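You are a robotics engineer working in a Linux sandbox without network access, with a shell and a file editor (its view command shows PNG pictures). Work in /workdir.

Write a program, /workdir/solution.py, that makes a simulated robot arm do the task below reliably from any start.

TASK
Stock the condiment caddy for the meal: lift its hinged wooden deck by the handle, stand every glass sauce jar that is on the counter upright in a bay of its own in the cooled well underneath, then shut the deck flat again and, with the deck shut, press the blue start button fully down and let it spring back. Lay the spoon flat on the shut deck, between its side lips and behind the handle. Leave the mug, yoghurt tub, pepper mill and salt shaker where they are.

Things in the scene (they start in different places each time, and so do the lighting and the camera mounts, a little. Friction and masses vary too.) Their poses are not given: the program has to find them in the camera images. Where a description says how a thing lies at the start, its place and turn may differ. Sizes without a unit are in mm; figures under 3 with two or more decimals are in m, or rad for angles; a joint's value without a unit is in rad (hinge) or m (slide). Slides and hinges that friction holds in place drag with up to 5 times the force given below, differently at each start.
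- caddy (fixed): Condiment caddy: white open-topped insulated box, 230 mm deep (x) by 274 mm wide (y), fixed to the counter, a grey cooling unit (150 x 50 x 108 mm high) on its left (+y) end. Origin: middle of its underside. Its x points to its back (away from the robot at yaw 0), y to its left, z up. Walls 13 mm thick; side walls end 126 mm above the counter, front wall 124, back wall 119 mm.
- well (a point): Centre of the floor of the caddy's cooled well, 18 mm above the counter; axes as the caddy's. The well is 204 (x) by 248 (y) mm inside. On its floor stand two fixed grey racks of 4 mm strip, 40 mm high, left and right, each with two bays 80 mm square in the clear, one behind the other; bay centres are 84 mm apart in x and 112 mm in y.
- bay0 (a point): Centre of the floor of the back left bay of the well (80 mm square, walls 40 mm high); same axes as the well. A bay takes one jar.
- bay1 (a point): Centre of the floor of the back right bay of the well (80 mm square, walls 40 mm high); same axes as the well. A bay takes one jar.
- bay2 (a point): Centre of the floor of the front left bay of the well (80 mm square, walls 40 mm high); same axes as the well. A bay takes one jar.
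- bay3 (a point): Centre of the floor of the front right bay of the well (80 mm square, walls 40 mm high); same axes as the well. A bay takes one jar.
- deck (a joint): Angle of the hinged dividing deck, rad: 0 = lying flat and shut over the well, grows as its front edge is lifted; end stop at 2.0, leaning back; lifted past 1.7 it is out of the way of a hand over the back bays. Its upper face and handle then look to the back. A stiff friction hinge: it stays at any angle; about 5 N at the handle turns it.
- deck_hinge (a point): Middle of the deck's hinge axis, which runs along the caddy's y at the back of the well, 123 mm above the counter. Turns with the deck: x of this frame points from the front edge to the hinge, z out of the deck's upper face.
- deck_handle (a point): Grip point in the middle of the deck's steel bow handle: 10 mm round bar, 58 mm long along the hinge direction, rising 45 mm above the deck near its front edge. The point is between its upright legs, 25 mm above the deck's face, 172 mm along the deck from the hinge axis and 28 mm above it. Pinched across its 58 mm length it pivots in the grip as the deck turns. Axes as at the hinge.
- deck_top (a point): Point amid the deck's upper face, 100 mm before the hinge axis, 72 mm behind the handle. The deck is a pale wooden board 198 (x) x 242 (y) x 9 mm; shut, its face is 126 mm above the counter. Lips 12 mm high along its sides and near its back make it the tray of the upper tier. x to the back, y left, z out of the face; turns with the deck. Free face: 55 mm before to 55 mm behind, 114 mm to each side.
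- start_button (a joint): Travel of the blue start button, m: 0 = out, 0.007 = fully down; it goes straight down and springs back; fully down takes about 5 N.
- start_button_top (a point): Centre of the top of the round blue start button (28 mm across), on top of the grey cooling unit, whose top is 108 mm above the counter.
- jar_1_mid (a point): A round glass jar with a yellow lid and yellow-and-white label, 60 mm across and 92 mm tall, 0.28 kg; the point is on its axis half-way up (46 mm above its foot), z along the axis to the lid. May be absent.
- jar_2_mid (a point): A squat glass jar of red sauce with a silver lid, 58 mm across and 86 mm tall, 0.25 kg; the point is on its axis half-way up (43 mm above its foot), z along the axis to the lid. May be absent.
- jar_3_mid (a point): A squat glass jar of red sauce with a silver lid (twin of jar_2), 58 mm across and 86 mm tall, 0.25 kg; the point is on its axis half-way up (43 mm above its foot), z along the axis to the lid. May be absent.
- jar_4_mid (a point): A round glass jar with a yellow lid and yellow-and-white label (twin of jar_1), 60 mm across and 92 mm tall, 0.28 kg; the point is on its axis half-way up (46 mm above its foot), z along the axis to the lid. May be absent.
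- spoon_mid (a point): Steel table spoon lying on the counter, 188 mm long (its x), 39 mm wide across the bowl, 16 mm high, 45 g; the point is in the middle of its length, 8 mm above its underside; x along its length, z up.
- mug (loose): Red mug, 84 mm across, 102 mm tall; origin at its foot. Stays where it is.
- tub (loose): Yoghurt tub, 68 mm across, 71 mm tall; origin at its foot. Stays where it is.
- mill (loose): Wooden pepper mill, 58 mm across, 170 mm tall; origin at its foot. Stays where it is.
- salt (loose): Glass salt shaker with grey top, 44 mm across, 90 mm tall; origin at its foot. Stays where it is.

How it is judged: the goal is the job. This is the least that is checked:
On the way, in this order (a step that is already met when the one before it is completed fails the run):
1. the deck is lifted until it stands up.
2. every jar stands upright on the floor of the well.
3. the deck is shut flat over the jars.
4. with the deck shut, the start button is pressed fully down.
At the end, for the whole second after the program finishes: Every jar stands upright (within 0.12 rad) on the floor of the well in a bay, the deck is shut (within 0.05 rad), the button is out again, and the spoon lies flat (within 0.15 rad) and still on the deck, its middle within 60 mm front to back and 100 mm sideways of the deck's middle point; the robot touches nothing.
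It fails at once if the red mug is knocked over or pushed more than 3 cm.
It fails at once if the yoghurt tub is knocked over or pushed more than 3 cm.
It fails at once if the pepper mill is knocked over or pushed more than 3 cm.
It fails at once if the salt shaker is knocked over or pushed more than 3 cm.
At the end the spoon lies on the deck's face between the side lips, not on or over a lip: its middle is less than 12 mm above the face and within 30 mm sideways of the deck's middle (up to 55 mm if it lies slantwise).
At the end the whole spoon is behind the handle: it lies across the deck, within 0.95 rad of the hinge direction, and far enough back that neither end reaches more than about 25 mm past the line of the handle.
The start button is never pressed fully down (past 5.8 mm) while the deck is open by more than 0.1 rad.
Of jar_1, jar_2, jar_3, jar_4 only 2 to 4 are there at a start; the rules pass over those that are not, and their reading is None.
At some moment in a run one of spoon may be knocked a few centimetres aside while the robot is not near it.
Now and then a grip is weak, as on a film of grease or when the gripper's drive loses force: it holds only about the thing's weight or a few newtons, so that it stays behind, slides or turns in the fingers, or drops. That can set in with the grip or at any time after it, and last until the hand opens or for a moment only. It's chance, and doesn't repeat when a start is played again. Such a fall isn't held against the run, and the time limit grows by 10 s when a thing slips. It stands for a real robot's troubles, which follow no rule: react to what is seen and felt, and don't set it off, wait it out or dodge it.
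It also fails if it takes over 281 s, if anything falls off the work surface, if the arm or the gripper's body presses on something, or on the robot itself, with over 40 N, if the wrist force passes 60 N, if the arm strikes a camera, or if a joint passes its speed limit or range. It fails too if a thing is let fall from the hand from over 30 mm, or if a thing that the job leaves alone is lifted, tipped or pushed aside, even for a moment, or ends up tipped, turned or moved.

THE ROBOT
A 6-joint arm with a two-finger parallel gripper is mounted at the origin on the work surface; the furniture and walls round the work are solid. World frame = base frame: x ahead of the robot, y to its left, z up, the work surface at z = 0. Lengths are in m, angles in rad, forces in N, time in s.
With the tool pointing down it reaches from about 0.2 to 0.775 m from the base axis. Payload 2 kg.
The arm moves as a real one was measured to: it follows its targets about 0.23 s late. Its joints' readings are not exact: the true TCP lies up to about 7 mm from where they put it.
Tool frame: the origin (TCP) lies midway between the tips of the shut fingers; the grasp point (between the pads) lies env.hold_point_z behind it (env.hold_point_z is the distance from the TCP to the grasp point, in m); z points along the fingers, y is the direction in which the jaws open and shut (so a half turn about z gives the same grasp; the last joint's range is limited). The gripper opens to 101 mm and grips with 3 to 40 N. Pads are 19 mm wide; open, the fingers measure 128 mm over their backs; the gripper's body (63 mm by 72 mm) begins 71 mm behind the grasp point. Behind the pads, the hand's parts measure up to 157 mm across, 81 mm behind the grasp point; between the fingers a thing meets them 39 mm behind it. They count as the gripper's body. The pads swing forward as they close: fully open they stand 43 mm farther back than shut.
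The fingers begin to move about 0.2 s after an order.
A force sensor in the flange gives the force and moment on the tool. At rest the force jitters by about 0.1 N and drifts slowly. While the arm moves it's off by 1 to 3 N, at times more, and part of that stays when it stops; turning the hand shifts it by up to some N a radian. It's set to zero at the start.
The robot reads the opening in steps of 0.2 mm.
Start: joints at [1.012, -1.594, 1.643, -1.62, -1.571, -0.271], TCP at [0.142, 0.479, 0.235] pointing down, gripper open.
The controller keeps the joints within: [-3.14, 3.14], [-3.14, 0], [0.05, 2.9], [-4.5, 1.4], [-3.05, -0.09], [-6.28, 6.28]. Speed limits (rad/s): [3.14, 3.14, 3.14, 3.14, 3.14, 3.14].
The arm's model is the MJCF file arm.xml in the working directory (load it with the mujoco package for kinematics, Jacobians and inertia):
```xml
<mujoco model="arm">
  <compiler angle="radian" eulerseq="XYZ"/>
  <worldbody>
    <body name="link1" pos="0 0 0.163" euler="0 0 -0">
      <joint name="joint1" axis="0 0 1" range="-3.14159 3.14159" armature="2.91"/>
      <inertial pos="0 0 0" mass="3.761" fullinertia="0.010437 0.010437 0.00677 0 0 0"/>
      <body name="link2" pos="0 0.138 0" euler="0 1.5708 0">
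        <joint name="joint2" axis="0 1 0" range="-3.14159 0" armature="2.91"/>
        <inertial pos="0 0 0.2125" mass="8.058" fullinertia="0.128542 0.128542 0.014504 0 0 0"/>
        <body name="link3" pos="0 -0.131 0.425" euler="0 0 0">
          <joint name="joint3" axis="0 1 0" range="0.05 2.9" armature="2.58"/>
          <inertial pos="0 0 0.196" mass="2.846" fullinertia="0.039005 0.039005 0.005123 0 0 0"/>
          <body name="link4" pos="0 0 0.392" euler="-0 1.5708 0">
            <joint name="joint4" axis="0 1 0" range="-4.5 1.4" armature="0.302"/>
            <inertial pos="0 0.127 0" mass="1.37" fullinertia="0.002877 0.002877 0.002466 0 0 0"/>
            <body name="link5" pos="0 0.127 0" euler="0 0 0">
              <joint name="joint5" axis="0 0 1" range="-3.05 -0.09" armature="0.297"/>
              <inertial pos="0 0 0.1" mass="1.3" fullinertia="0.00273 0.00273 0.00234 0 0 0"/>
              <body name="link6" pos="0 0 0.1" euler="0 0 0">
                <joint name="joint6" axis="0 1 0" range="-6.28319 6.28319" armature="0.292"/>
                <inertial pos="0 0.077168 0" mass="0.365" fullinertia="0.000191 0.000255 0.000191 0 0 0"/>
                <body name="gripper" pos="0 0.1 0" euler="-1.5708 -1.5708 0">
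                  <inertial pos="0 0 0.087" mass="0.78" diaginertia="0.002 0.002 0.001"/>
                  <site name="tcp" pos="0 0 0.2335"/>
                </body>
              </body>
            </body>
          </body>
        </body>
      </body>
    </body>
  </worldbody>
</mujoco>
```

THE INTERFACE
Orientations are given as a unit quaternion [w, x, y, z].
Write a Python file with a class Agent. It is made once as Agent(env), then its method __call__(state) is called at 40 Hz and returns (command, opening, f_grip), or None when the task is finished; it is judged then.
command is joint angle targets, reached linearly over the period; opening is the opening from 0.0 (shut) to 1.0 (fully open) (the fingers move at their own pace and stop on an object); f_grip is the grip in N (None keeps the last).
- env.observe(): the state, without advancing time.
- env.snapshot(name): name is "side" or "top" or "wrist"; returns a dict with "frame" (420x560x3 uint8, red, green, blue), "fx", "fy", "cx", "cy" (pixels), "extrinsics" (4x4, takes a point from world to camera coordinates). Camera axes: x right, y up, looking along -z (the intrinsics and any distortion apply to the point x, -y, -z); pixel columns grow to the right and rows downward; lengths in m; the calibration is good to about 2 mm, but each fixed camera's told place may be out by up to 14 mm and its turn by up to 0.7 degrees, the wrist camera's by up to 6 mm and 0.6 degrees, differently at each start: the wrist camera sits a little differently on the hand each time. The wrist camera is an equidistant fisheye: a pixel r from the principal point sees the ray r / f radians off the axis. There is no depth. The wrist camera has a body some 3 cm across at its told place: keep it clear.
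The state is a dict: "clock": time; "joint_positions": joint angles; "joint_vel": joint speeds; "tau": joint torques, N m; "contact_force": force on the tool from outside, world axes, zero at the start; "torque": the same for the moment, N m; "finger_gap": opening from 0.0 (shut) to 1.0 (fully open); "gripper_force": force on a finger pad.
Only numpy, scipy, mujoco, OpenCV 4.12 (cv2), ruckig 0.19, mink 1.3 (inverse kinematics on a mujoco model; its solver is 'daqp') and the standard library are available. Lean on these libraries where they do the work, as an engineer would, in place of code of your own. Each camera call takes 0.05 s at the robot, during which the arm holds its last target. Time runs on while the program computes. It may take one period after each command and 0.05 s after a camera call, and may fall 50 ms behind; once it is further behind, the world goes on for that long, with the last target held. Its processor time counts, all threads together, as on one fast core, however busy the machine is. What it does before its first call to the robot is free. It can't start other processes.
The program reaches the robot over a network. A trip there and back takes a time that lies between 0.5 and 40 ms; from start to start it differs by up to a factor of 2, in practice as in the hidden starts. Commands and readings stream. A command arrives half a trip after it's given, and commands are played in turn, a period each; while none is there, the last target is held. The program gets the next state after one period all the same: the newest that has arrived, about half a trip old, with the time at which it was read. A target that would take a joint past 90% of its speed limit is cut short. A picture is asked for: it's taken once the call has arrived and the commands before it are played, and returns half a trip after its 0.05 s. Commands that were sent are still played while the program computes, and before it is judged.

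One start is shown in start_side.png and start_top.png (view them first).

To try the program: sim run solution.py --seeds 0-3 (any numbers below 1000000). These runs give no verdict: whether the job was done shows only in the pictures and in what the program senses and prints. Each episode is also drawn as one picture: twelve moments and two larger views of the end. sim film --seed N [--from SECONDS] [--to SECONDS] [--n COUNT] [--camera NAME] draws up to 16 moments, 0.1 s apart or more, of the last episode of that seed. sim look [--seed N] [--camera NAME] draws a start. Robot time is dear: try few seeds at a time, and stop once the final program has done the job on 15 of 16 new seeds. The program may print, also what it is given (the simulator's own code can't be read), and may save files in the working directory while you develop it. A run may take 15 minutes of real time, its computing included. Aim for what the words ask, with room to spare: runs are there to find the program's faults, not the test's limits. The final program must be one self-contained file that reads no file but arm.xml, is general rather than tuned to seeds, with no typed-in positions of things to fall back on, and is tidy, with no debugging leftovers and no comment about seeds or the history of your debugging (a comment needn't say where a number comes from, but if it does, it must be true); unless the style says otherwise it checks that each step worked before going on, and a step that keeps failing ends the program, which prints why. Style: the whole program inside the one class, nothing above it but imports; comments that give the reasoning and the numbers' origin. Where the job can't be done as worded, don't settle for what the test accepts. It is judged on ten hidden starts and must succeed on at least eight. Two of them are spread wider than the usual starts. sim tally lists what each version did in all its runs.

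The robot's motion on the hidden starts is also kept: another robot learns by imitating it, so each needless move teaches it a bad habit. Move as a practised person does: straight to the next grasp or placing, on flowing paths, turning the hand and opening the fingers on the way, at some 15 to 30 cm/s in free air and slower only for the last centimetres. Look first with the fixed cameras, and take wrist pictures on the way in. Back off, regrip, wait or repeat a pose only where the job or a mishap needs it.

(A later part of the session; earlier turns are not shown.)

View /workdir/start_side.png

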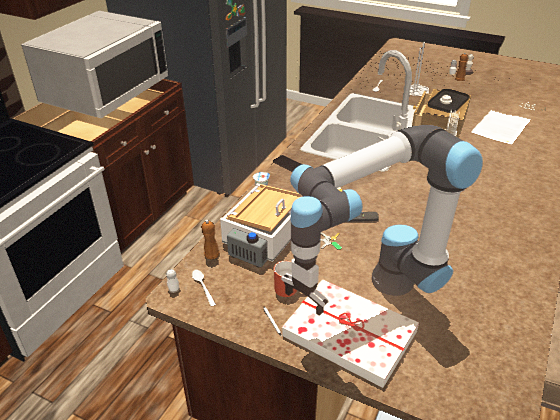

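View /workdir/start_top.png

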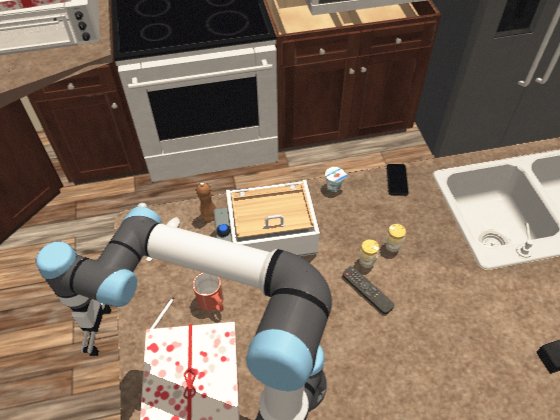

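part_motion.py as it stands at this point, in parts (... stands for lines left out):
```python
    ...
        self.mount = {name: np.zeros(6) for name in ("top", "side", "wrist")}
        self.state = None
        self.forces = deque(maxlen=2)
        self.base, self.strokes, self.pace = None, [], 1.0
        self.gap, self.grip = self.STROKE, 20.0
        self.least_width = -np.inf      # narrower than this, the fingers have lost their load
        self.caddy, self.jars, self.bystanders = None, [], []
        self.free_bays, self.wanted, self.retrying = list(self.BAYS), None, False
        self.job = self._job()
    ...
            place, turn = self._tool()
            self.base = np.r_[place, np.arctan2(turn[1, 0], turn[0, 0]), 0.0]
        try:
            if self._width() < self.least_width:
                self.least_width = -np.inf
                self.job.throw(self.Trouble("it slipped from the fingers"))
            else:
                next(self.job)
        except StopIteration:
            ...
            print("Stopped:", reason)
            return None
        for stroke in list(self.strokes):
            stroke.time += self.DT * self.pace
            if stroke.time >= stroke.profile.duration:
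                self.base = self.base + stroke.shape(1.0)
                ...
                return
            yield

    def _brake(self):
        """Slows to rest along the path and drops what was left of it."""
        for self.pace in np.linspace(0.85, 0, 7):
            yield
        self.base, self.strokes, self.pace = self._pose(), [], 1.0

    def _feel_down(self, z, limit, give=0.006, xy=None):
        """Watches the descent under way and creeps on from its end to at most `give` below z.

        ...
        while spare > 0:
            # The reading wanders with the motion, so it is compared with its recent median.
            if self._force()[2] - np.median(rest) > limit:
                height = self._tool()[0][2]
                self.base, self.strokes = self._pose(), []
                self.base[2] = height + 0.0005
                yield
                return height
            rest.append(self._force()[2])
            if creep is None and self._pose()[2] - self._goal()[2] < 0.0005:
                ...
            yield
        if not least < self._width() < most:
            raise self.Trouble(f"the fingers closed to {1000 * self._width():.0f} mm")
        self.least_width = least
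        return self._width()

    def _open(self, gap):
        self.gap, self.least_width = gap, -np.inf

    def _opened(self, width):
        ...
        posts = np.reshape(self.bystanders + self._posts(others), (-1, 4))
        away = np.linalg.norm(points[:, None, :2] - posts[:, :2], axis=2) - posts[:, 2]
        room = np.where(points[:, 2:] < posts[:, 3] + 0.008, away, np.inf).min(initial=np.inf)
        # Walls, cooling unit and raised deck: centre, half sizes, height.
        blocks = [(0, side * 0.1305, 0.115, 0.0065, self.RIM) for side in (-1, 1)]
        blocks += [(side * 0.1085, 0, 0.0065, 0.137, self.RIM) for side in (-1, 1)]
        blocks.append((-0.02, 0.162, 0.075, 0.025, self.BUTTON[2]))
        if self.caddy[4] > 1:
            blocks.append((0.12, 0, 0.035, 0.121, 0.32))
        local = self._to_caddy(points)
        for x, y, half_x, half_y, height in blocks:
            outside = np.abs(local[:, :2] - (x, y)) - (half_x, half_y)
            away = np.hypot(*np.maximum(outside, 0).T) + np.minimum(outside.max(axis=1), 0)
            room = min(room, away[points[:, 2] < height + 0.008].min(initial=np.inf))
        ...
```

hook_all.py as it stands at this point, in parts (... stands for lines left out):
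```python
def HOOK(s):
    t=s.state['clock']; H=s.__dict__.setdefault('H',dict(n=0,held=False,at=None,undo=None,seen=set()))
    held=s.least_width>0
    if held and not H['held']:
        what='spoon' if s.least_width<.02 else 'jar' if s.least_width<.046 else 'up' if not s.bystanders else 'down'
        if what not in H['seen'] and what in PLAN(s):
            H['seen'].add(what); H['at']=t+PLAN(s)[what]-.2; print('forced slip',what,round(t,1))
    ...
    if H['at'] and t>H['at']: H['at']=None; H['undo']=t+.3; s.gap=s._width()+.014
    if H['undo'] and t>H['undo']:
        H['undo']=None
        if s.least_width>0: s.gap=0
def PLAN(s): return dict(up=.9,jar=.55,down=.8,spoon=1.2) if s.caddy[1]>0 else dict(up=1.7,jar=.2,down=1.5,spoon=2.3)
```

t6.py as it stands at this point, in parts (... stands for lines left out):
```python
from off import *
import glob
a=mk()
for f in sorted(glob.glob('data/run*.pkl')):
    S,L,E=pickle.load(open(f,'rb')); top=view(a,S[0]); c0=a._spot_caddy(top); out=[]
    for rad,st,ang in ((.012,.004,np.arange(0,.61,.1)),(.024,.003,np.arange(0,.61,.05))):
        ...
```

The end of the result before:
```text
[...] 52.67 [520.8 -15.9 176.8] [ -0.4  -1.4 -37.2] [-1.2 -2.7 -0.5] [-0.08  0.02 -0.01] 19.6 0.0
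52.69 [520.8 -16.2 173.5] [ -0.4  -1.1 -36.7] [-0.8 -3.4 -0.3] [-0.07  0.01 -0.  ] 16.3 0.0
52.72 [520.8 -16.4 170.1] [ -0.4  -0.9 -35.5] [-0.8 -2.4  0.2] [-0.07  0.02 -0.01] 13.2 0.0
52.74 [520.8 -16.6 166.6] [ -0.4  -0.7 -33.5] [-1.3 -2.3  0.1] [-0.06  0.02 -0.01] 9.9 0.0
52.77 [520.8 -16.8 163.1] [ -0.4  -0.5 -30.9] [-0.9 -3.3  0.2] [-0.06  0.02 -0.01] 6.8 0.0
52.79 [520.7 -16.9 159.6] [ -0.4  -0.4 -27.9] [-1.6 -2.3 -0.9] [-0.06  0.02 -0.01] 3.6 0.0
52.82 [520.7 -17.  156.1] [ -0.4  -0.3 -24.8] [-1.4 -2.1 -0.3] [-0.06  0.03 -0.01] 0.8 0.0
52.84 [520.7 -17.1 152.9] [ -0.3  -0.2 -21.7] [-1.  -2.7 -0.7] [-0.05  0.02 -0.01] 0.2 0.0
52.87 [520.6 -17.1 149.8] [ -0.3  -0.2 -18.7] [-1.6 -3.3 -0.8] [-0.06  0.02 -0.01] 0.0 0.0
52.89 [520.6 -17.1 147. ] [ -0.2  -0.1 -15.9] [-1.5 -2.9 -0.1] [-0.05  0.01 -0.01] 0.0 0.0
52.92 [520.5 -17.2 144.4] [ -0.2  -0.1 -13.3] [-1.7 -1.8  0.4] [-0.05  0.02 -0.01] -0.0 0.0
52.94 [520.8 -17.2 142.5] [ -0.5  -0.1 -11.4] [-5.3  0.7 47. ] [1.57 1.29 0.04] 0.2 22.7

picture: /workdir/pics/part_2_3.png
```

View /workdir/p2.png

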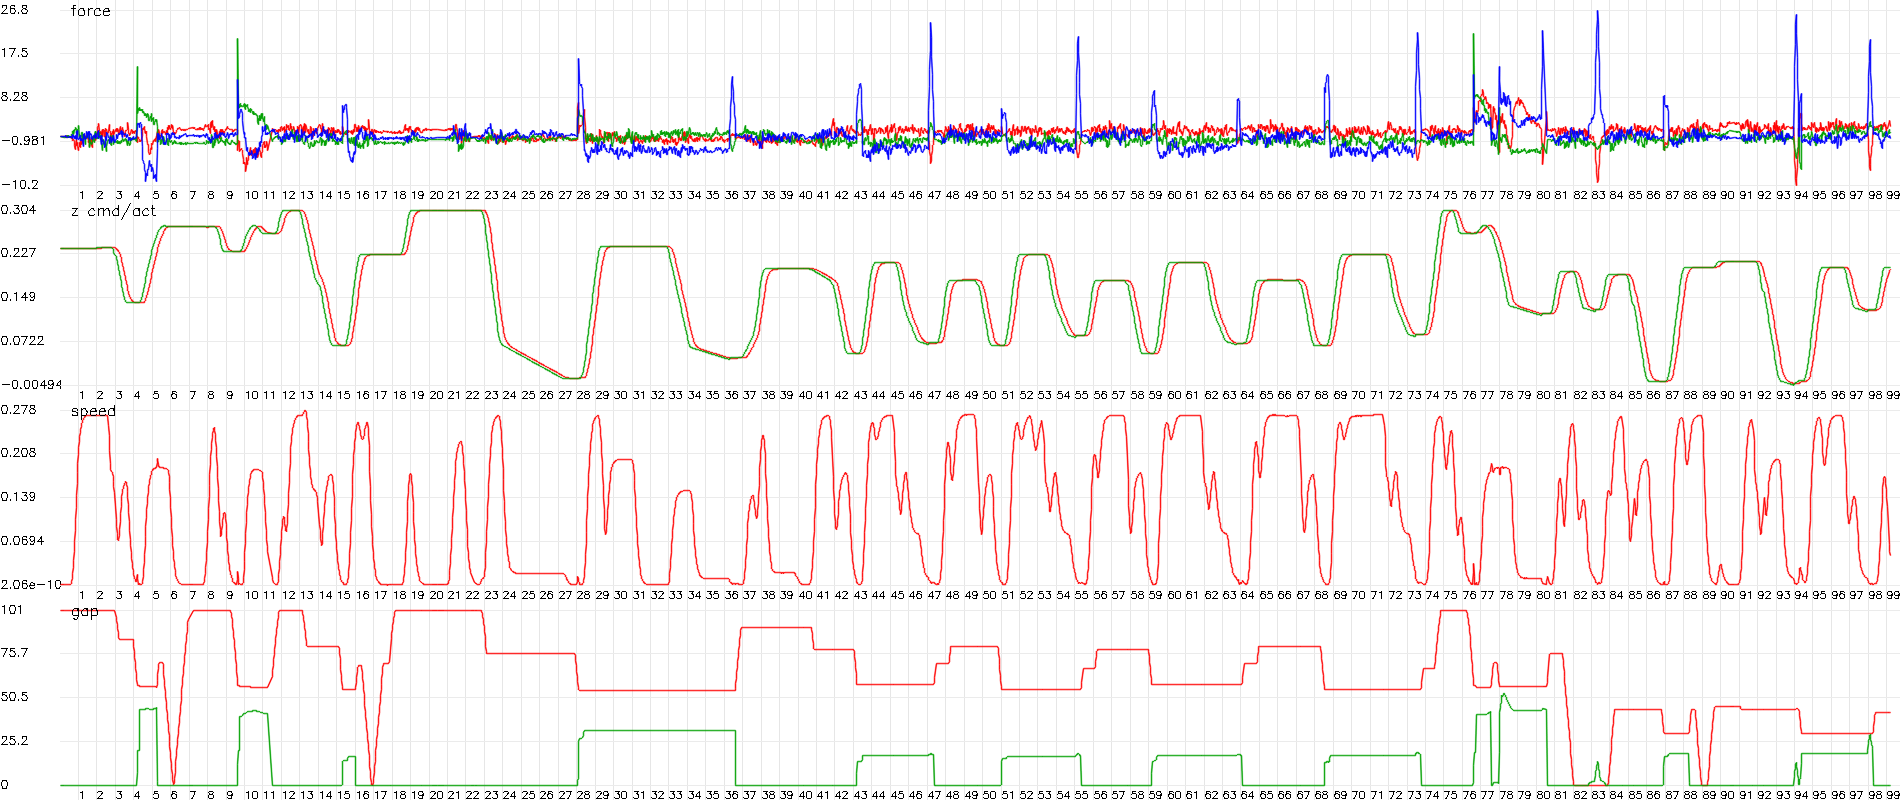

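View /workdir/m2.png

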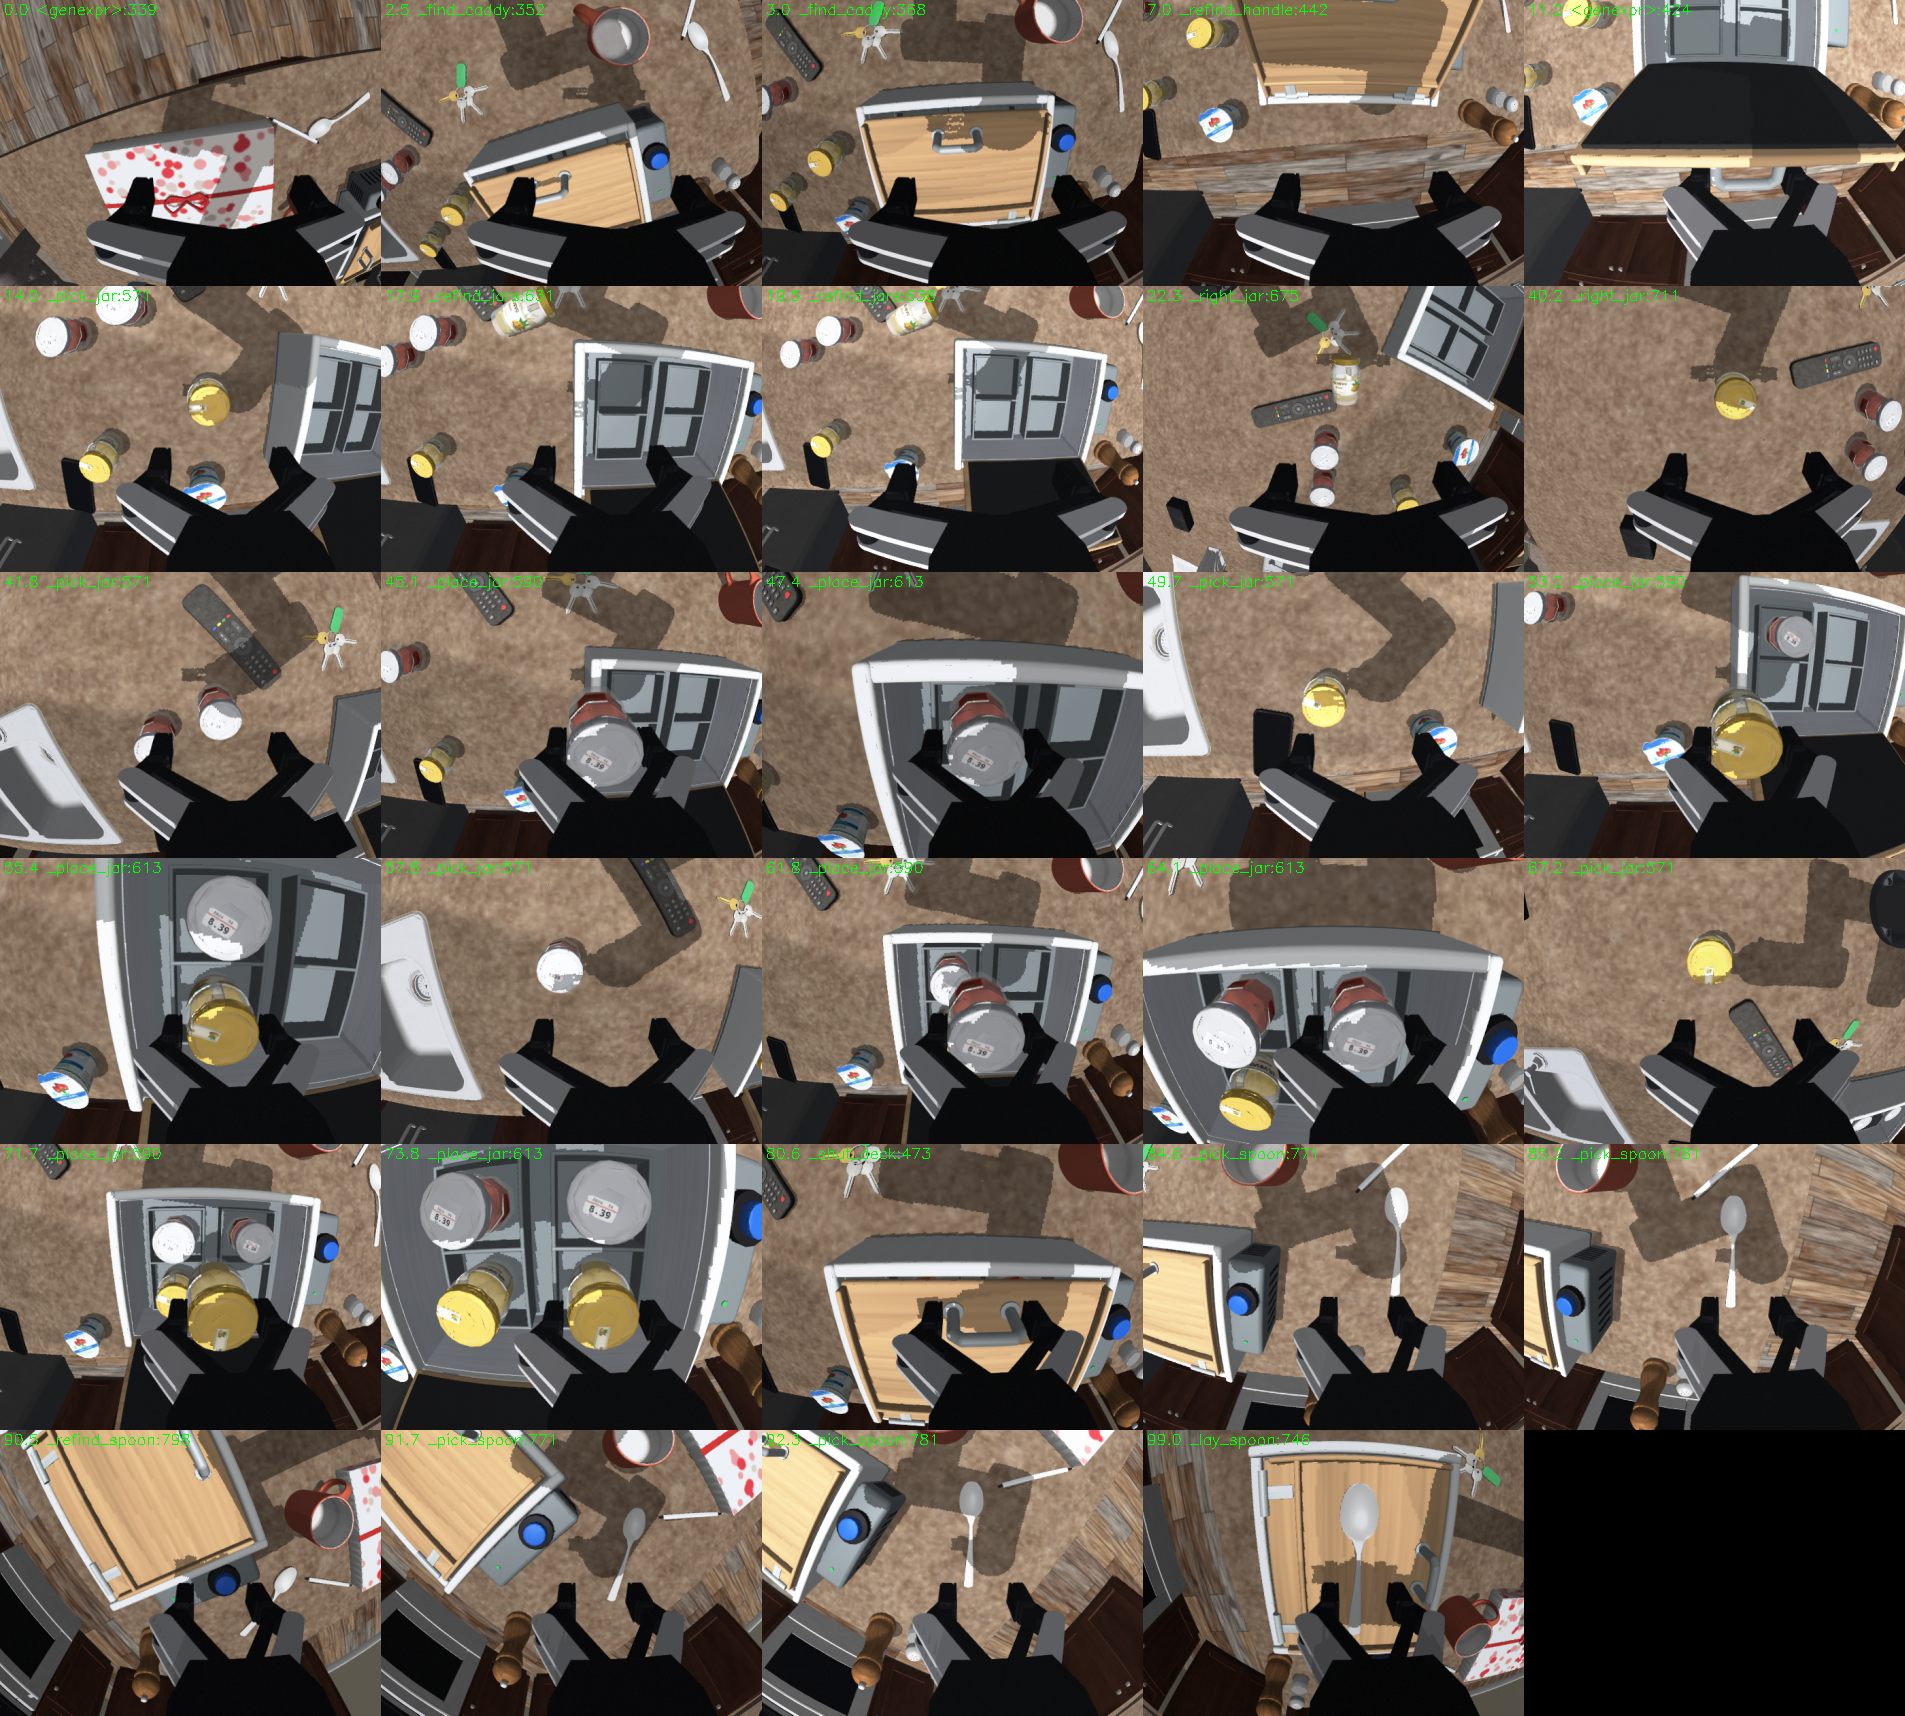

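```bash
cd /workdir; python - <<'E'
from ed import *
sub('part_motion.py','''            if self._width() < self.least_width:
                self.least_width = -np.inf
                self.job.throw(self.Trouble("it slipped from the fingers"))
''','''            # A load is lost when the fingers run on with nothing between their pads.
            if self.held is not None and self._width() < self.held - 0.005 and state["gripper_force"] < 0.3:
                self._open(self.held)
                self.job.throw(self.Trouble("it slipped from the fingers"))
''','''        self.least_width = -np.inf      # narrower than this, the fingers have lost their load
''','''        self.held = None        # width of what is in the fingers
''','''        self.least_width = least
        return self._width()
''','''        self.held = self._width()
''','self.gap, self.least_width = gap, -np.inf','self.gap, self.held = gap, None',
'self.base, self.strokes, self.pace = None, [], 1.0','self.base, self.strokes = None, []','self.DT * self.pace','self.DT',
'''                height = self._tool()[0][2]
                self.base, self.strokes = self._pose(), []
                self.base[2] = height + 0.0005
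                yield
                return height
''','''                height = self._tool()[0][2]
                self._halt()
                yield
                return height
''','''            blocks.append((0.12, 0, 0.035, 0.121, 0.32))
''','''            blocks.append((0.12, 0, 0.035, 0.121, 0.32))
        else:
            blocks.append((self.HINGE[0] + self.HANDLE[0], 0, 0.005, self.HANDLE_WIDTH / 2, self.RIM + 0.045))
''','Walls, cooling unit and raised deck:','Walls, cooling unit, and the raised deck or the shut one\'s handle:')
between('part_motion.py','    def _brake','    def _feel_down','''    def _halt(self):
        """Drops the strokes, and takes back any depth by which the targets ran ahead of the arm."""
        self.base, self.strokes = self._pose(), []
        self.base[2] = max(self.base[2], self._tool()[0][2] + 0.0005)

''')
sub('part_job.py','''                    yield from self._brake()
''','''                    self._halt()
''','self.DECK_UP - 0.24, self.DECK_UP + 0.1','self.DECK_UP - 0.6, self.DECK_UP + 0.1',
'for vantage in (lost_at, self._to_world','for vantage in (lost_at, np.r_[jar.at, 0], self._to_world',
'''        self._go(z=self.caddy[2] + 0.2)
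        yield from self._above(self.caddy[2] + 0.145)''','''        self._go(z=self.caddy[2] + 0.21)
        yield from self._above(self.caddy[2] + 0.145)''',
'''        self._go(z=spot[2] + hang + 0.003, speed=0.15)
''','''        yield from self._until(self._go(z=spot[2] + hang + 0.028, speed=0.18), 0.25)
        self._go(z=spot[2] + hang + 0.002, speed=0.07)
''','''        self._go(z=level + hang, speed=0.2)
''','''        fall = self._go(z=level + hang + 0.025, speed=0.2)
''','''        # The surface's height''','''        yield from self._until(fall, 0.25)
        self._go(z=level + hang, speed=0.02 if self.retrying else 0.08)
        # The surface's height''','''        self._go(z=0.19)
        if height''','''        self._go(z=self.caddy[2] + 0.19)      # the fingers then pass over the mill
        if height''')
sub('hook_all.py','held=s.least_width>0','held=s.held is not None','s.least_width<.02','s.held<.04',"s.least_width<.046","s.grip==15 and s.wanted is not None and s.jars","if s.least_width>0:","if s.held is not None:")
E
sh build.sh; python - <<'E'
from rep import *
for f in sorted(glob.glob('data/run*.pkl')):
    S,L,E=pickle.load(open(f,'rb')); t=[e[0] for e in E if e[1]=='_close'][0]; F=np.array([l['contact_force'] for l in L if t+.5<l['clock']<t+1]); print(F[:,2].mean().round(1),end=' ')
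E
cat part_head.py part_motion.py part_job.py
```

```text
-6.3 -8.9 -9.9 -9.3 -10.0 -9.6 -10.0 -9.1 -9.2 -9.1 -8.9 -7.8 -7.2 -8.6 -10.2 -8.5 -9.9 -7.2 from collections import deque
from types import SimpleNamespace

import cv2
import mink
import mujoco
import numpy as np
import ruckig
from scipy.optimize import least_squares
from scipy.spatial.transform import Rotation


class Agent:
    """Stocks the condiment caddy: deck up, jars in, deck down, button, spoon.

    The job is a generator that yields once per control period. Strokes of the hand are
    laid over one another and run on by themselves, so corners are rounded, and a picture
    can be taken and its correction blended in while the hand is still on its way.
    A hand pose is (x, y, z, yaw, pitch) of the TCP; pitch 0 points straight down.
    The hand works with its camera towards the robot, clear of the raised deck.
    """

    class Trouble(Exception):
        """A step did not work and may be tried again."""

    DT = 0.025
    LAG = 0.25          # the arm's 0.23 s and the network
    SPEED = 0.27        # in free air
    CREEP = 0.01        # feeling for a surface: the stiff arm overshoots by 2 N per mm/s

    # The hand, from its data sheet.
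    STROKE = 0.101
    LINK, LINK_REST = 0.055, 0.0576   # swinging link that gives 43 mm of retreat over the stroke

    # The caddy, in its own frame. The hinge's x and the button's place are not in the
    # description; they were measured in wrist pictures.
    RIM = 0.126
    FLOOR = 0.018
    HINGE = np.array([0.097, 0.0, 0.123])
    HANDLE = np.array([-0.172, 0.0, 0.028])      # from the hinge, turning with the deck
    HANDLE_WIDTH = 0.058
    BUTTON = np.array([-0.046, 0.162, 0.131])
    TRAY = np.array([0.0, 0.0, 0.126])           # middle of the shut deck's free face
    BAYS = ((-0.042, -0.056), (0.042, -0.056), (-0.042, 0.056), (0.042, 0.056))
    DECK_UP = 1.78      # past 1.7 it clears the hand; much further and it leans on the fingers

    # Rounded boxes that the caddy is recognised by, in mm: turns with the deck, is wood,
    # centre, half sizes, rounding.
    PARTS = np.array([
        [0, 0, 0, 130.5, 63, 115, 6.5, 63, 3],           # side walls
        [0, 0, 0, -130.5, 63, 115, 6.5, 63, 3],
        [0, 0, -108.5, 0, 62, 6.5, 130, 62, 3],          # front wall
        [0, 0, 108.5, 0, 59.5, 6.5, 130, 59.5, 3],       # back wall
        [0, 0, 0, 0, 9, 108, 130, 9, 3],                 # floor
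        [0, 0, -20, 162, 54, 75, 25, 54, 7],             # cooling unit
        [1, 1, -98.5, 0, -1.5, 99, 121, 4.5, 2],         # board
        [1, 1, -98.5, 117.5, 9, 93, 3.5, 6, 2],          # side lips
        [1, 1, -98.5, -117.5, 9, 93, 3.5, 6, 2],
        [1, 0, -98.5, 0, -7.5, 94, 116, 1.5, 0.5],       # dark underside
        [1, 0, -172, 24, 24, 5, 5, 17, 5],               # handle
        [1, 0, -172, -24, 24, 5, 5, 17, 5],
        [1, 0, -172, 0, 43, 5, 23, 5, 5]])

    # Edges of the open hand's +y half in the tool frame, in mm, fitted to wrist pictures:
    # four of the pad, one of the black link, two of its grey cover.
    HAND_EDGES = np.array([
        [[9.5, 62.0, -43.0], [9.2, 54.0, -43.2]], [[8.0, 50.6, -43.2], [-8.0, 50.7, -43.0]],
        [[-9.4, 50.7, -45.0], [-9.5, 50.7, -60.0]], [[8.8, 63.8, -70.0], [8.8, 63.8, -46.0]],
        [[5.4, 40.6, -78.7], [6.0, 12.6, -85.4]], [[10.9, 28.6, -96.9], [10.7, 59.8, -90.4]],
        [[14.4, 31.9, -114.4], [14.4, 27.1, -101.2]]]) / 1000

    # Height and width are from the description, the lid's radius from pictures. `depth` is
    # how far the lid's top stands behind the TCP in the grasp: the yellow jar is held by its
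    # lid alone, since its sloping shoulder squeezes it out of the pads.
    JARS = {"yellow": SimpleNamespace(height=0.092, width=0.060, lid=0.0275, depth=0.031),
            "red": SimpleNamespace(height=0.086, width=0.058, lid=0.0293, depth=0.039)}

    # Half outline of the spoon from its middle towards the bowl, in mm, measured in
    # pictures: place along it, half width, height.
    SPOON = np.array([[-94, 8, 2], [-75, 8, 3], [-50, 6.8, 7], [-25, 5, 11], [0, 3.4, 14], [22, 3.2, 13],
                      [33, 6.8, 10], [42, 15.8, 8], [52, 19, 8], [63, 19.8, 8], [75, 18, 8], [86, 13.5, 9],
                      [93, 6, 9]]) / 1000

    def __init__(self, env):
        cv2.setNumThreads(1)
        self.env = env
        self.arm = mink.Configuration(mujoco.MjModel.from_xml_path("arm.xml"))
        self.sensed = mink.Configuration(self.arm.model)
        self.ik_task = mink.FrameTask("tcp", "site", position_cost=1.0, orientation_cost=0.3)
        self.log_table = np.log(np.arange(256, dtype=np.float32) + 8)   # the 8 calms noise in the dark
        self.mount = {name: np.zeros(6) for name in ("top", "side", "wrist")}
        self.state = None
        self.forces = deque(maxlen=2)
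        self.base, self.strokes = None, []
        self.gap, self.grip = self.STROKE, 20.0
        self.held = None        # width of what is in the fingers
        self.caddy, self.jars, self.bystanders = None, [], []
        self.free_bays, self.wanted, self.retrying = list(self.BAYS), None, False
        self.job = self._job()

    def __call__(self, state):
        self.state = state
        self.forces.append(state["contact_force"])
        if self.base is None:
            self.arm.update(state["joint_positions"])
            place, turn = self._tool()
            self.base = np.r_[place, np.arctan2(turn[1, 0], turn[0, 0]), 0.0]
        try:
            # A load is lost when the fingers run on with nothing between their pads.
            if self.held is not None and self._width() < self.held - 0.005 and state["gripper_force"] < 0.3:
                self._open(self.held)
                self.job.throw(self.Trouble("it slipped from the fingers"))
            else:
                next(self.job)
        except StopIteration:
            return None
        except RuntimeError as reason:
            print("Stopped:", reason)
            return None
        for stroke in list(self.strokes):
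            stroke.time += self.DT
            if stroke.time >= stroke.profile.duration:
                self.base = self.base + stroke.shape(1.0)
                self.strokes = [other for other in self.strokes if other is not stroke]
        return self._joints(self._pose()), self.gap / self.STROKE, self.grip

    # ------------------------------------------------------------------ moving and feeling

    @staticmethod
    def _turn(pose):
        """The tool's rotation matrix; a positive pitch swings the fingers to the camera's side."""
        return Rotation.from_euler("ZXY", np.stack(np.broadcast_arrays(pose[..., 3], np.pi, pose[..., 4]), -1)).as_matrix()

    @staticmethod
    def _heading(yaw):
        return np.array([np.cos(yaw), np.sin(yaw), 0.0])

    @staticmethod
    def _wrap(yaw, place):
        """The yaw, give or take a full turn, that keeps the last joint inside its 2 pi at a place."""
        most = np.arctan2(place[1], place[0]) + 5.6
        return most - (most - yaw) % (2 * np.pi)

    def _joints(self, pose):
        self.ik_task.set_target(mink.SE3.from_rotation_and_translation(mink.SO3.from_matrix(self._turn(pose)), pose[:3]))
        for _ in range(2):
            speed = mink.solve_ik(self.arm, [self.ik_task], self.DT, "daqp", damping=1e-5)
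            self.arm.integrate_inplace(speed, self.DT)
        return self.arm.q

    def _tool(self):
        """Place and rotation of the TCP as the joints read."""
        self.sensed.update(self.state["joint_positions"])
        frame = self.sensed.get_transform_frame_to_world("tcp", "site")
        return frame.translation(), frame.rotation().as_matrix()

    def _tool_in(self, view):
        """Place and rotation of the TCP at the moment of a wrist picture."""
        tool = np.linalg.inv(view.told) @ self.tool_to_camera
        return tool[:3, 3], tool[:3, :3]

    def _force(self):
        return np.mean(self.forces, axis=0)

    def _width(self):
        return self.state["finger_gap"] * self.STROKE

    def _retreat(self, gap):
        """How far the fingertips stand behind the TCP at an opening."""
        sine = self.LINK_REST + gap / 2 / self.LINK
        return self.LINK * (np.sqrt(1 - self.LINK_REST ** 2) - np.sqrt(1 - sine ** 2))

    @staticmethod
    def _progress(stroke):
        return stroke.profile.at_time(min(stroke.time, stroke.profile.duration))[0][0]

    def _pose(self):
        return self.base + sum(stroke.shape(self._progress(stroke)) for stroke in self.strokes)

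    def _goal(self):
        return self.base + sum(stroke.shape(1.0) for stroke in self.strokes)

    def _stroke(self, shape, length, speed):
        """Starts a jerk-limited stroke; shape(s) is its displacement for s from 0 to 1."""
        length = max(length, 1e-4)
        limits, profile = ruckig.InputParameter(1), ruckig.Trajectory(1)
        limits.current_position, limits.target_position = [0.0], [1.0]
        limits.max_velocity, limits.max_acceleration, limits.max_jerk = [speed / length], [1.0 / length], [7.0 / length]
        ruckig.Ruckig(1).calculate(limits, profile)
        self.strokes.append(SimpleNamespace(shape=shape, profile=profile, time=0.0))
        return self.strokes[-1]

    def _go(self, xy=None, z=None, yaw=None, pitch=None, speed=SPEED):
        """Lays a straight stroke over those under way, so that they end at the given values."""
        goal = self._goal()
        wanted = (*(goal[:2] if xy is None else xy[:2]), z, yaw, pitch)
        change = np.array([0.0 if w is None else w - g for w, g in zip(wanted, goal)])
        # Turning counts as travel: 1.7 rad/s at full speed, and half that in pitch.
        length = max(np.linalg.norm(change[:3]), 0.16 * abs(change[3]), 0.32 * abs(change[4]))
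        return self._stroke(lambda s: s * change, length, speed)

    def _wait(self, seconds):
        for _ in range(round(seconds / self.DT)):
            yield

    def _until(self, stroke, left=0.0):
        """Waits until a stroke has at most `left` seconds to run."""
        while stroke.profile.duration - stroke.time > left and any(s is stroke for s in self.strokes):
            yield

    def _arrive(self):
        while self.strokes:
            yield

    def _above(self, z):
        while self._pose()[2] < z and self.strokes:
            yield

    def _over_goal(self, distance, turn=0.25):
        """Waits until the hand is sent to within a level distance and a turn of its goal."""
        while True:
            left = self._goal() - self._pose()
            if np.hypot(*left[:2]) <= distance and np.abs(left[3:]).max() <= turn:
                return
            yield

    def _halt(self):
        """Drops the strokes, and takes back any depth by which the targets ran ahead of the arm."""
        self.base, self.strokes = self._pose(), []
        self.base[2] = max(self.base[2], self._tool()[0][2] + 0.0005)

    def _feel_down(self, z, limit, give=0.006, xy=None):
        """Watches the descent under way and creeps on from its end to at most `give` below z.

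        Returns the height at which more than `limit` newtons stopped the hand, or None.
        """
        rest, creep, spare = deque([self._force()[2]], maxlen=16), None, self.LAG + 0.1
        while spare > 0:
            # The reading wanders with the motion, so it is compared with its recent median.
            if self._force()[2] - np.median(rest) > limit:
                height = self._tool()[0][2]
                self._halt()
                yield
                return height
            rest.append(self._force()[2])
            if creep is None and self._pose()[2] - self._goal()[2] < 0.0005:
                creep = self._go(xy, z - give, speed=self.CREEP)
            if not self.strokes:
                spare -= self.DT
            yield
        return None

    def _close(self, grip, least, most):
        """Closes the fingers on a thing of a given width, and from then on watches for its loss."""
        self.gap, self.grip = 0.0, grip
        widths, start = deque(maxlen=3), self.state["clock"]
        while self.state["clock"] - start < 2.0:
            widths.append(self._width())
            if self.state["clock"] - start > 0.4 and len(widths) == 3 and np.ptp(widths) < 0.0003:
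                break
            yield
        if not least < self._width() < most:
            raise self.Trouble(f"the fingers closed to {1000 * self._width():.0f} mm")
        self.held = self._width()

    def _open(self, gap):
        self.gap, self.held = gap, None

    def _opened(self, width):
        """Waits until the fingers have opened to a width."""
        start = self.state["clock"]
        while self._width() < width and self.state["clock"] - start < 1.5:
            yield

    # ------------------------------------------------------------------ room for the hand

    def _posts(self, jars):
        return [[*jar.at, self.JARS[jar.kind].width / 2, self.JARS[jar.kind].height] for jar in jars]

    def _clearance(self, pose, gap, others=()):
        """Least level distance from the hand to whatever stands as high as it, at a pose."""
        back, half = self._retreat(gap), gap / 2
        corners = np.array([(0.010, half + 0.0135, -back),            # pads
                            (0.014, half + 0.028, -back - 0.030),     # knuckles
                            (0.032, 0.036, -0.086)])                  # body
        signs = np.array([(a, b, 1) for a in (-1, 0, 1) for b in np.linspace(-1, 1, 9)])
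        hand = np.vstack([(corners[:, None] * signs).reshape(-1, 3), self.camera + 0.02 * (signs * (1, 1, 0) + (0, 0, 1))])
        points = hand @ self._turn(pose).T + pose[:3] - (0, 0, self.caddy[2])
        posts = np.reshape(self.bystanders + self._posts(others), (-1, 4))
        away = np.linalg.norm(points[:, None, :2] - posts[:, :2], axis=2) - posts[:, 2]
        room = np.where(points[:, 2:] < posts[:, 3] + 0.008, away, np.inf).min(initial=np.inf)
        # Walls, cooling unit, and the raised deck or the shut one's handle: centre, half sizes, height.
        blocks = [(0, side * 0.1305, 0.115, 0.0065, self.RIM) for side in (-1, 1)]
        blocks += [(side * 0.1085, 0, 0.0065, 0.137, self.RIM) for side in (-1, 1)]
        blocks.append((-0.02, 0.162, 0.075, 0.025, self.BUTTON[2]))
        if self.caddy[4] > 1:
            blocks.append((0.12, 0, 0.035, 0.121, 0.32))
        else:
            blocks.append((self.HINGE[0] + self.HANDLE[0], 0, 0.005, self.HANDLE_WIDTH / 2, self.RIM + 0.045))
        local = self._to_caddy(points)
        for x, y, half_x, half_y, height in blocks:
            outside = np.abs(local[:, :2] - (x, y)) - (half_x, half_y)
            away = np.hypot(*np.maximum(outside, 0).T) + np.minimum(outside.max(axis=1), 0)
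            room = min(room, away[points[:, 2] < height + 0.008].min(initial=np.inf))
        return room

    # ------------------------------------------------------------------ the job

    def _job(self):
        yield from self._find_caddy()
< truncated lines 311-527 >
..., 0.2):
            pose = np.r_[jar.at, self.caddy[2] + kind.height - kind.depth, self._wrap(self._facing() + turn, jar.at), 0.0]
            room = min(self._clearance(pose, gap, others), 0.02)
            options.append((room - 0.003 * abs(pose[3] - self._facing()), pose))
        merit, pose = max(options, key=lambda option: option[0])
        return pose, gap, merit

    def _new_jars(self, seen, known):
        """Those of some sighted jars that stand on the counter where nothing is known to be."""
        taken = self.bystanders + self._posts(known)
        return [jar for jar in seen if not self._over_box(np.r_[jar.at, 0])
                and all(np.linalg.norm(jar.at - post[:2]) > post[2] + 0.02 for post in taken)]

    def _stow_jar(self):
        if not self.jars:
            return
        if not self.free_bays:
            raise RuntimeError("there is a jar left but no free bay")
        # Nearest to the caddy first, so that none is carried over the others, unless it is hemmed in.
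        jar = max(self.jars, key=lambda j: self._jar_grasp(j)[2] - 0.03 * np.linalg.norm(j.at - self.caddy[:2]))
        self.wanted = jar
        yield from self._pick_jar(jar)
        jar.handled = True
        bay = self.free_bays[0]
        yield from self._place_jar(jar, self._to_world(np.r_[bay, self.FLOOR]))
        self._strike_off(jar, bay)
        if not self.jars and self.free_bays:
            self.jars = self._new_jars((yield from self._spot_jars(self._look("top"), self.caddy[2])), [])

    def _strike_off(self, jar, bay):
        self.jars = [other for other in self.jars if other is not jar]
        self.free_bays = [other for other in self.free_bays if other != bay]

    def _pick_jar(self, jar):
        kind = self.JARS[jar.kind]
        grasp, gap, _ = self._jar_grasp(jar)
        yield from self._above(self.caddy[2] + self.RIM)
        yield from self._travel(grasp, 0.18)
        self.gap = gap
        yield from self._over_goal(0.025)
        while self._pose()[2] > 0.19:
            yield
        self._go(z=grasp[2], speed=0.18)
        yield from self._wait(0.15)
        view = self._look("wrist")
        top = np.r_[jar.at, self.caddy[2] + kind.height]
        top, met = yield from self._fit_lid(view, jar.kind, top, (16, 5, 2))
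        if met < 0.6:
            raise self.Trouble("it is not where it was seen")
        jar.at = top[:2]
        self._go(top)
        yield from self._arrive()
        yield from self._close(15.0, 0.045, kind.width + 0.005)

    def _place_jar(self, jar, bay):
        kind = self.JARS[jar.kind]
        hang = kind.height - kind.depth
        self._go(z=self.caddy[2] + self.RIM + hang + 0.035)
        yield from self._above(self.caddy[2] + hang + 0.08)
        yield from self._travel(np.r_[bay, self._facing(), 0])
        yield from self._over_goal(0.03)
        # Quickly down to 15 mm above the racks, which are 40 mm high.
        fall = self._go(z=bay[2] + hang + 0.055, speed=0.2)
        view = self._look("wrist")
        # The picture is newer than the last state, so the hand's pose is taken from it.
        place, turn = self._tool_in(view)
        top = yield from self._see_lid(view, jar.kind, place + (0, 0, kind.depth))
        held = np.array([0, 0, kind.depth]) if top is None else self._turn(self._goal()) @ ((top - place) @ turn)
        floor = bay[2] + kind.height - held[2]
        self._go(bay - held)
        yield from self._until(fall, 0.25)
        # A jar that has turned in the fingers has its foot out along the hand's x.
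        for shift in (0.0, 0.012, -0.012):
            self._go(bay - held + shift * self._heading(self._facing()))
            if shift:
                yield from self._arrive()
            self._go(z=floor + 0.002, speed=0.08 if top is not None and not shift else 0.03)
            height = yield from self._feel_down(floor, 4.0, 0.012)
            if height is None or height < floor + 0.025:
                break
            print("The jar met the rack.")
            yield from self._until(self._go(z=height + 0.008))
        width = self._width()
        self._open(width + 0.012)
        yield from self._opened(width + 0.003)
        self._go(z=0.18 if len(self.jars) > 1 else self._over_deck())
        if not (yield from self._stands_in(self._look("wrist"), jar.kind, bay)):
            raise self.Trouble("it is not seen standing there")

    def _stands_in(self, view, kind, bay):
        """Whether a lid is where that of a jar upright on a bay's floor must be; the bay leaves 11 mm."""
        expected = bay + (0, 0, self.JARS[kind].height)
        top = yield from self._see_lid(view, kind, expected + (0, 0, 0.004))
        return top is not None and np.hypot(*(top - expected)[:2]) < 0.018 and abs(top[2] - expected[2]) < 0.008

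    def _refind_jars(self):
        """Finds the jar that was missed or lost, wherever it has come to rest."""
        jar = self.wanted
        self._open(max(self._width(), 0.07))
        yield from self._opened(0.066)
        yield from self._until(self._go(z=max(self._goal()[2], 0.18)))
        self.gap = self.STROKE
        yield from self._wait(self.LAG)
        # Most often it has just stayed behind, and there is no need to go higher.
        if (yield from self._account_for(jar, self._look("wrist"))):
            return
        yield from self._until(self._go(z=self._over_deck()), 0.2)
        lost_at = self._goal()[:3]
        for vantage in (lost_at, np.r_[jar.at, 0], self._to_world(np.array([0.02, 0, 0])), lost_at * (0.65, 1, 1)):
            yield from self._until(self._go(vantage, yaw=self._facing()))
            yield from self._wait(0.5)
            view = self._look("wrist")
            if (yield from self._account_for(jar, view)):
                return
            fallen = yield from self._spot_fallen(view, jar.kind, vantage[:2] - (0.05, 0), 0.27, self._standing(jar))
            if fallen is not None:
                yield from self._right_jar(jar, fallen)
                return
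        if jar.handled:
            raise RuntimeError("a dropped jar is neither upright nor flat on its side within sight")
        print("A closer look shows no jar there.")
        self._strike_off(jar, None)

    def _standing(self, but):
        """Posts for all that stands on the counter or in the bays, except one jar."""
        filled = [[*self._to_world(np.r_[bay, 0])[:2], 0.03, 0.11] for bay in self.BAYS if bay not in self.free_bays]
        return self.bystanders + self._posts([jar for jar in self.jars if jar is not but]) + filled

    def _account_for(self, jar, view):
        """Looks for a jar upright on the counter or in a free bay, and notes where it is."""
        seen = yield from self._spot_jars(view, self.caddy[2], view.eye[:2], (0.45, 0.45))
        for new in self._new_jars(seen, [other for other in self.jars if other is not jar]):
            if new.kind == jar.kind:
                jar.at = new.at
                return True
        for bay in self.free_bays:
            if (yield from self._stands_in(view, jar.kind, self._to_world(np.r_[bay, self.FLOOR]))):
                self._strike_off(jar, bay)
                return True
        return False

    def _right_jar(self, jar, fallen):
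        """Picks up a jar that lies on its side and stands it on a bare part of the counter."""
        kind, others = self.JARS[jar.kind], [other for other in self.jars if other is not jar]
        gap, ahead = kind.width + 0.016, self.env.hold_point_z + self._retreat(kind.width)
        # The camera goes at the lid's end, to come out on top when the hand is tipped.
        yield from self._until(self._go(fallen, yaw=self._wrap(fallen[3], fallen)))
        yield from self._wait(self.LAG)
        fallen = yield from self._spot_fallen(self._look("wrist"), jar.kind, fallen[:2], 0.11, self._standing(jar))
        if fallen is None:
            raise self.Trouble("the fallen jar has rolled on")
        grasps = [np.r_[fallen[:3] + slide * self._heading(fallen[3]) - (0, 0, ahead), self._wrap(fallen[3], fallen), 0.0]
                  for slide in (0.0, -0.012)]
        grasp = max(grasps, key=lambda pose: min(self._clearance(pose, gap, others), 0.008))
        if self._clearance(grasp, gap, others) < -0.003:
            raise RuntimeError("a fallen jar lies where the hand has no room")
        self.gap = gap
        yield from self._until(self._go(grasp, yaw=grasp[3]), 0.1)
        yield from self._until(self._go(z=grasp[2] + 0.06), 0.2)
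        self._go(z=grasp[2], speed=0.018)       # slowly: what it lies on is not known
        height = yield from self._feel_down(grasp[2], 4.0, 0.0)
        if height is not None:
            if height > grasp[2] + 0.02:
                raise self.Trouble("the hand met something on its way to the fallen jar")
            self._go(z=height + 0.012)
        yield from self._close(30.0, 0.045, kind.width + 0.008)
        yield from self._until(self._go(z=0.24), 0.2)
        # Tipped by 1.3 rad the hand still clears the counter, and the jar is set down 0.27 rad
        # from upright, half of what it rights itself from.
        pitch, (spot, back) = 1.3, self._free_spot()
        foot = kind.height / 2 * np.sin(pitch) + kind.width / 2 * np.cos(pitch)
        self._go(spot, yaw=self._wrap(back + np.pi, spot), speed=0.2)
        yield from self._over_goal(0.05, 0.3)
        yield from self._until(self._go(pitch=pitch, speed=0.2), 0.4)
        touch = self.caddy[2] + foot - ahead * np.cos(pitch)
        self._go(z=touch + 0.012, speed=0.15)
        yield from self._feel_down(touch, 4.0, 0.02)
        self._open(gap + 0.015)
        yield from self._opened(gap + 0.01)
        jar.at = (spot + 0.04 * self._heading(back))[:2]
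        yield from self._until(self._go(spot + 0.07 * self._heading(back), touch + 0.03, speed=0.15), 0.25)
        yield from self._until(self._go(z=0.2), 0.3)
        yield from self._until(self._go(jar.at, pitch=0.0))
        yield from self._wait(self.LAG)
        if not (yield from self._account_for(jar, self._look("wrist"))):
            raise self.Trouble("the fallen jar did not stay upright")

    # ------------------------------------------------------------------ spoon

    def _spoon_grasp(self, spoon):
        """The grasp near the spoon's middle with room for hand and camera: pose, opening, and
        how far ahead of the spoon's middle, along the tool's x, it is."""
        options = []
        for flip in (0, np.pi):
            yaw = self._wrap(spoon[3] + flip, spoon)
            for offset in (0.005, -0.01, 0.018, -0.025, -0.04):
                # To the touch the spoon is a wedge from handle to bowl, wider than its neck looks.
                gap = 0.031 + 0.15 * offset + 0.012
                pose = np.r_[spoon[:3] + offset * self._heading(spoon[3]), yaw, 0.0]
                merit = (min(self._clearance(pose, gap), 0.015) - 0.1 * abs(offset - 0.005)
                         - 0.002 * abs(yaw - self._goal()[3]))
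                options.append((merit, pose, gap, offset * np.cos(flip)))
        return max(options, key=lambda option: option[0])[1:]

    def _lay_spoon(self):
        ahead, hang = yield from self._pick_spoon()
        # High enough to swing the spoon over the mill and the handle.
        self._go(z=self.caddy[2] + 0.21)
        yield from self._above(self.caddy[2] + 0.145)
        yaw = min((self._facing() + side * np.pi / 2 for side in (-1, 1)), key=lambda a: abs(a - self._goal()[3]))
        spot = self._to_world(self.TRAY)
        self._go(spot + ahead * self._heading(yaw), yaw=yaw)
        yield from self._over_goal(0.015, 0.1)
        yield from self._until(self._go(z=spot[2] + hang + 0.028, speed=0.18), 0.25)
        self._go(z=spot[2] + hang + 0.002, speed=0.07)
        yield from self._feel_down(spot[2] + hang, 3.0)
        width = self._width()
        self._open(width + 0.012)
        yield from self._opened(width + 0.003)
        yield from self._until(self._go(z=self.caddy[2] + 0.2))
        spoon = yield from self._spot_spoon(self._look("wrist"), spot[2], spot[:2], (0.15, 0.15))
        if spoon is None or not self._well_laid(spoon):
            raise self.Trouble("it is not seen lying across the deck's middle")

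    def _well_laid(self, spoon):
        x, y, z = self._to_caddy(spoon[:3]) - self.TRAY
        return abs(x) < 0.025 and abs(y) < 0.018 and abs(z) < 0.005 and abs(np.cos(spoon[3] - self.caddy[3])) < 0.25

    def _find_spoon(self):
        """The spoon on the counter or, after a mishap, on the deck."""
        for level in (0.0, self.RIM):
            for view in self.spoon_views:
                spoon = yield from self._spot_spoon(view, self.caddy[2] + level)
                if spoon is not None and self._over_box(spoon[:3]) == (level > 0):
                    return spoon
        raise self.Trouble("it is not to be seen")

    def _pick_spoon(self):
        """Grasps the spoon; returns the grasp's offset along it and its height above its underside."""
        spoon = yield from self._find_spoon()
        level = spoon[2]
        yield from self._above(self.caddy[2] + 0.15)
        grasp, self.gap, _ = self._spoon_grasp(spoon)
        yield from self._until(self._go(grasp, yaw=grasp[3]), 0.3)
        # It may have been knocked aside since the fixed cameras saw it.
        spoon = yield from self._spot_spoon(self._look("wrist"), level, spoon[:2], (0.19, 0.19))
        if spoon is None:
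            raise self.Trouble("it is not where it was seen")
        grasp, self.gap, ahead = self._spoon_grasp(spoon)
        self._go(grasp, yaw=grasp[3])
        yield from self._over_goal(0.015, 0.1)
        # The tips swing 3 mm forward as they close, and should end just off the surface.
        hang = 0.0045 - self._retreat(self.gap)
        fall = self._go(z=level + hang + 0.025, speed=0.2)
        yield from self._wait(0.4)
        closer = yield from self._spot_spoon(self._look("wrist"), level, spoon[:2], (0.16, 0.16))
        if closer is not None:
            if np.linalg.norm(closer[:2] - spoon[:2]) > 0.012:
                raise self.Trouble("it has moved")
            yaw = grasp[3] + (closer[3] - spoon[3] + np.pi) % (2 * np.pi) - np.pi
            self._go(closer[:3] + ahead * self._heading(yaw), yaw=yaw)
        yield from self._until(fall, 0.25)
        self._go(z=level + hang, speed=0.02 if self.retrying else 0.08)
        # The surface's height is known from the caddy; only after a miss is it felt for.
        if (yield from self._feel_down(level + hang, 3.0, 0.012 if self.retrying else 0.0)) is not None:
            self._go(z=self._goal()[2] + 0.004)
        yield from self._close(20.0, 0.012, 0.042)
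        return ahead, hang

    def _refind_spoon(self):
        self._open(0.045)
        yield from self._opened(0.04)
        yield from self._until(self._go(z=self.caddy[2] + 0.21))
        yield from self._wait(0.5)
        self.spoon_views = [self._look(name) for name in ("wrist", "side", "top")]
```

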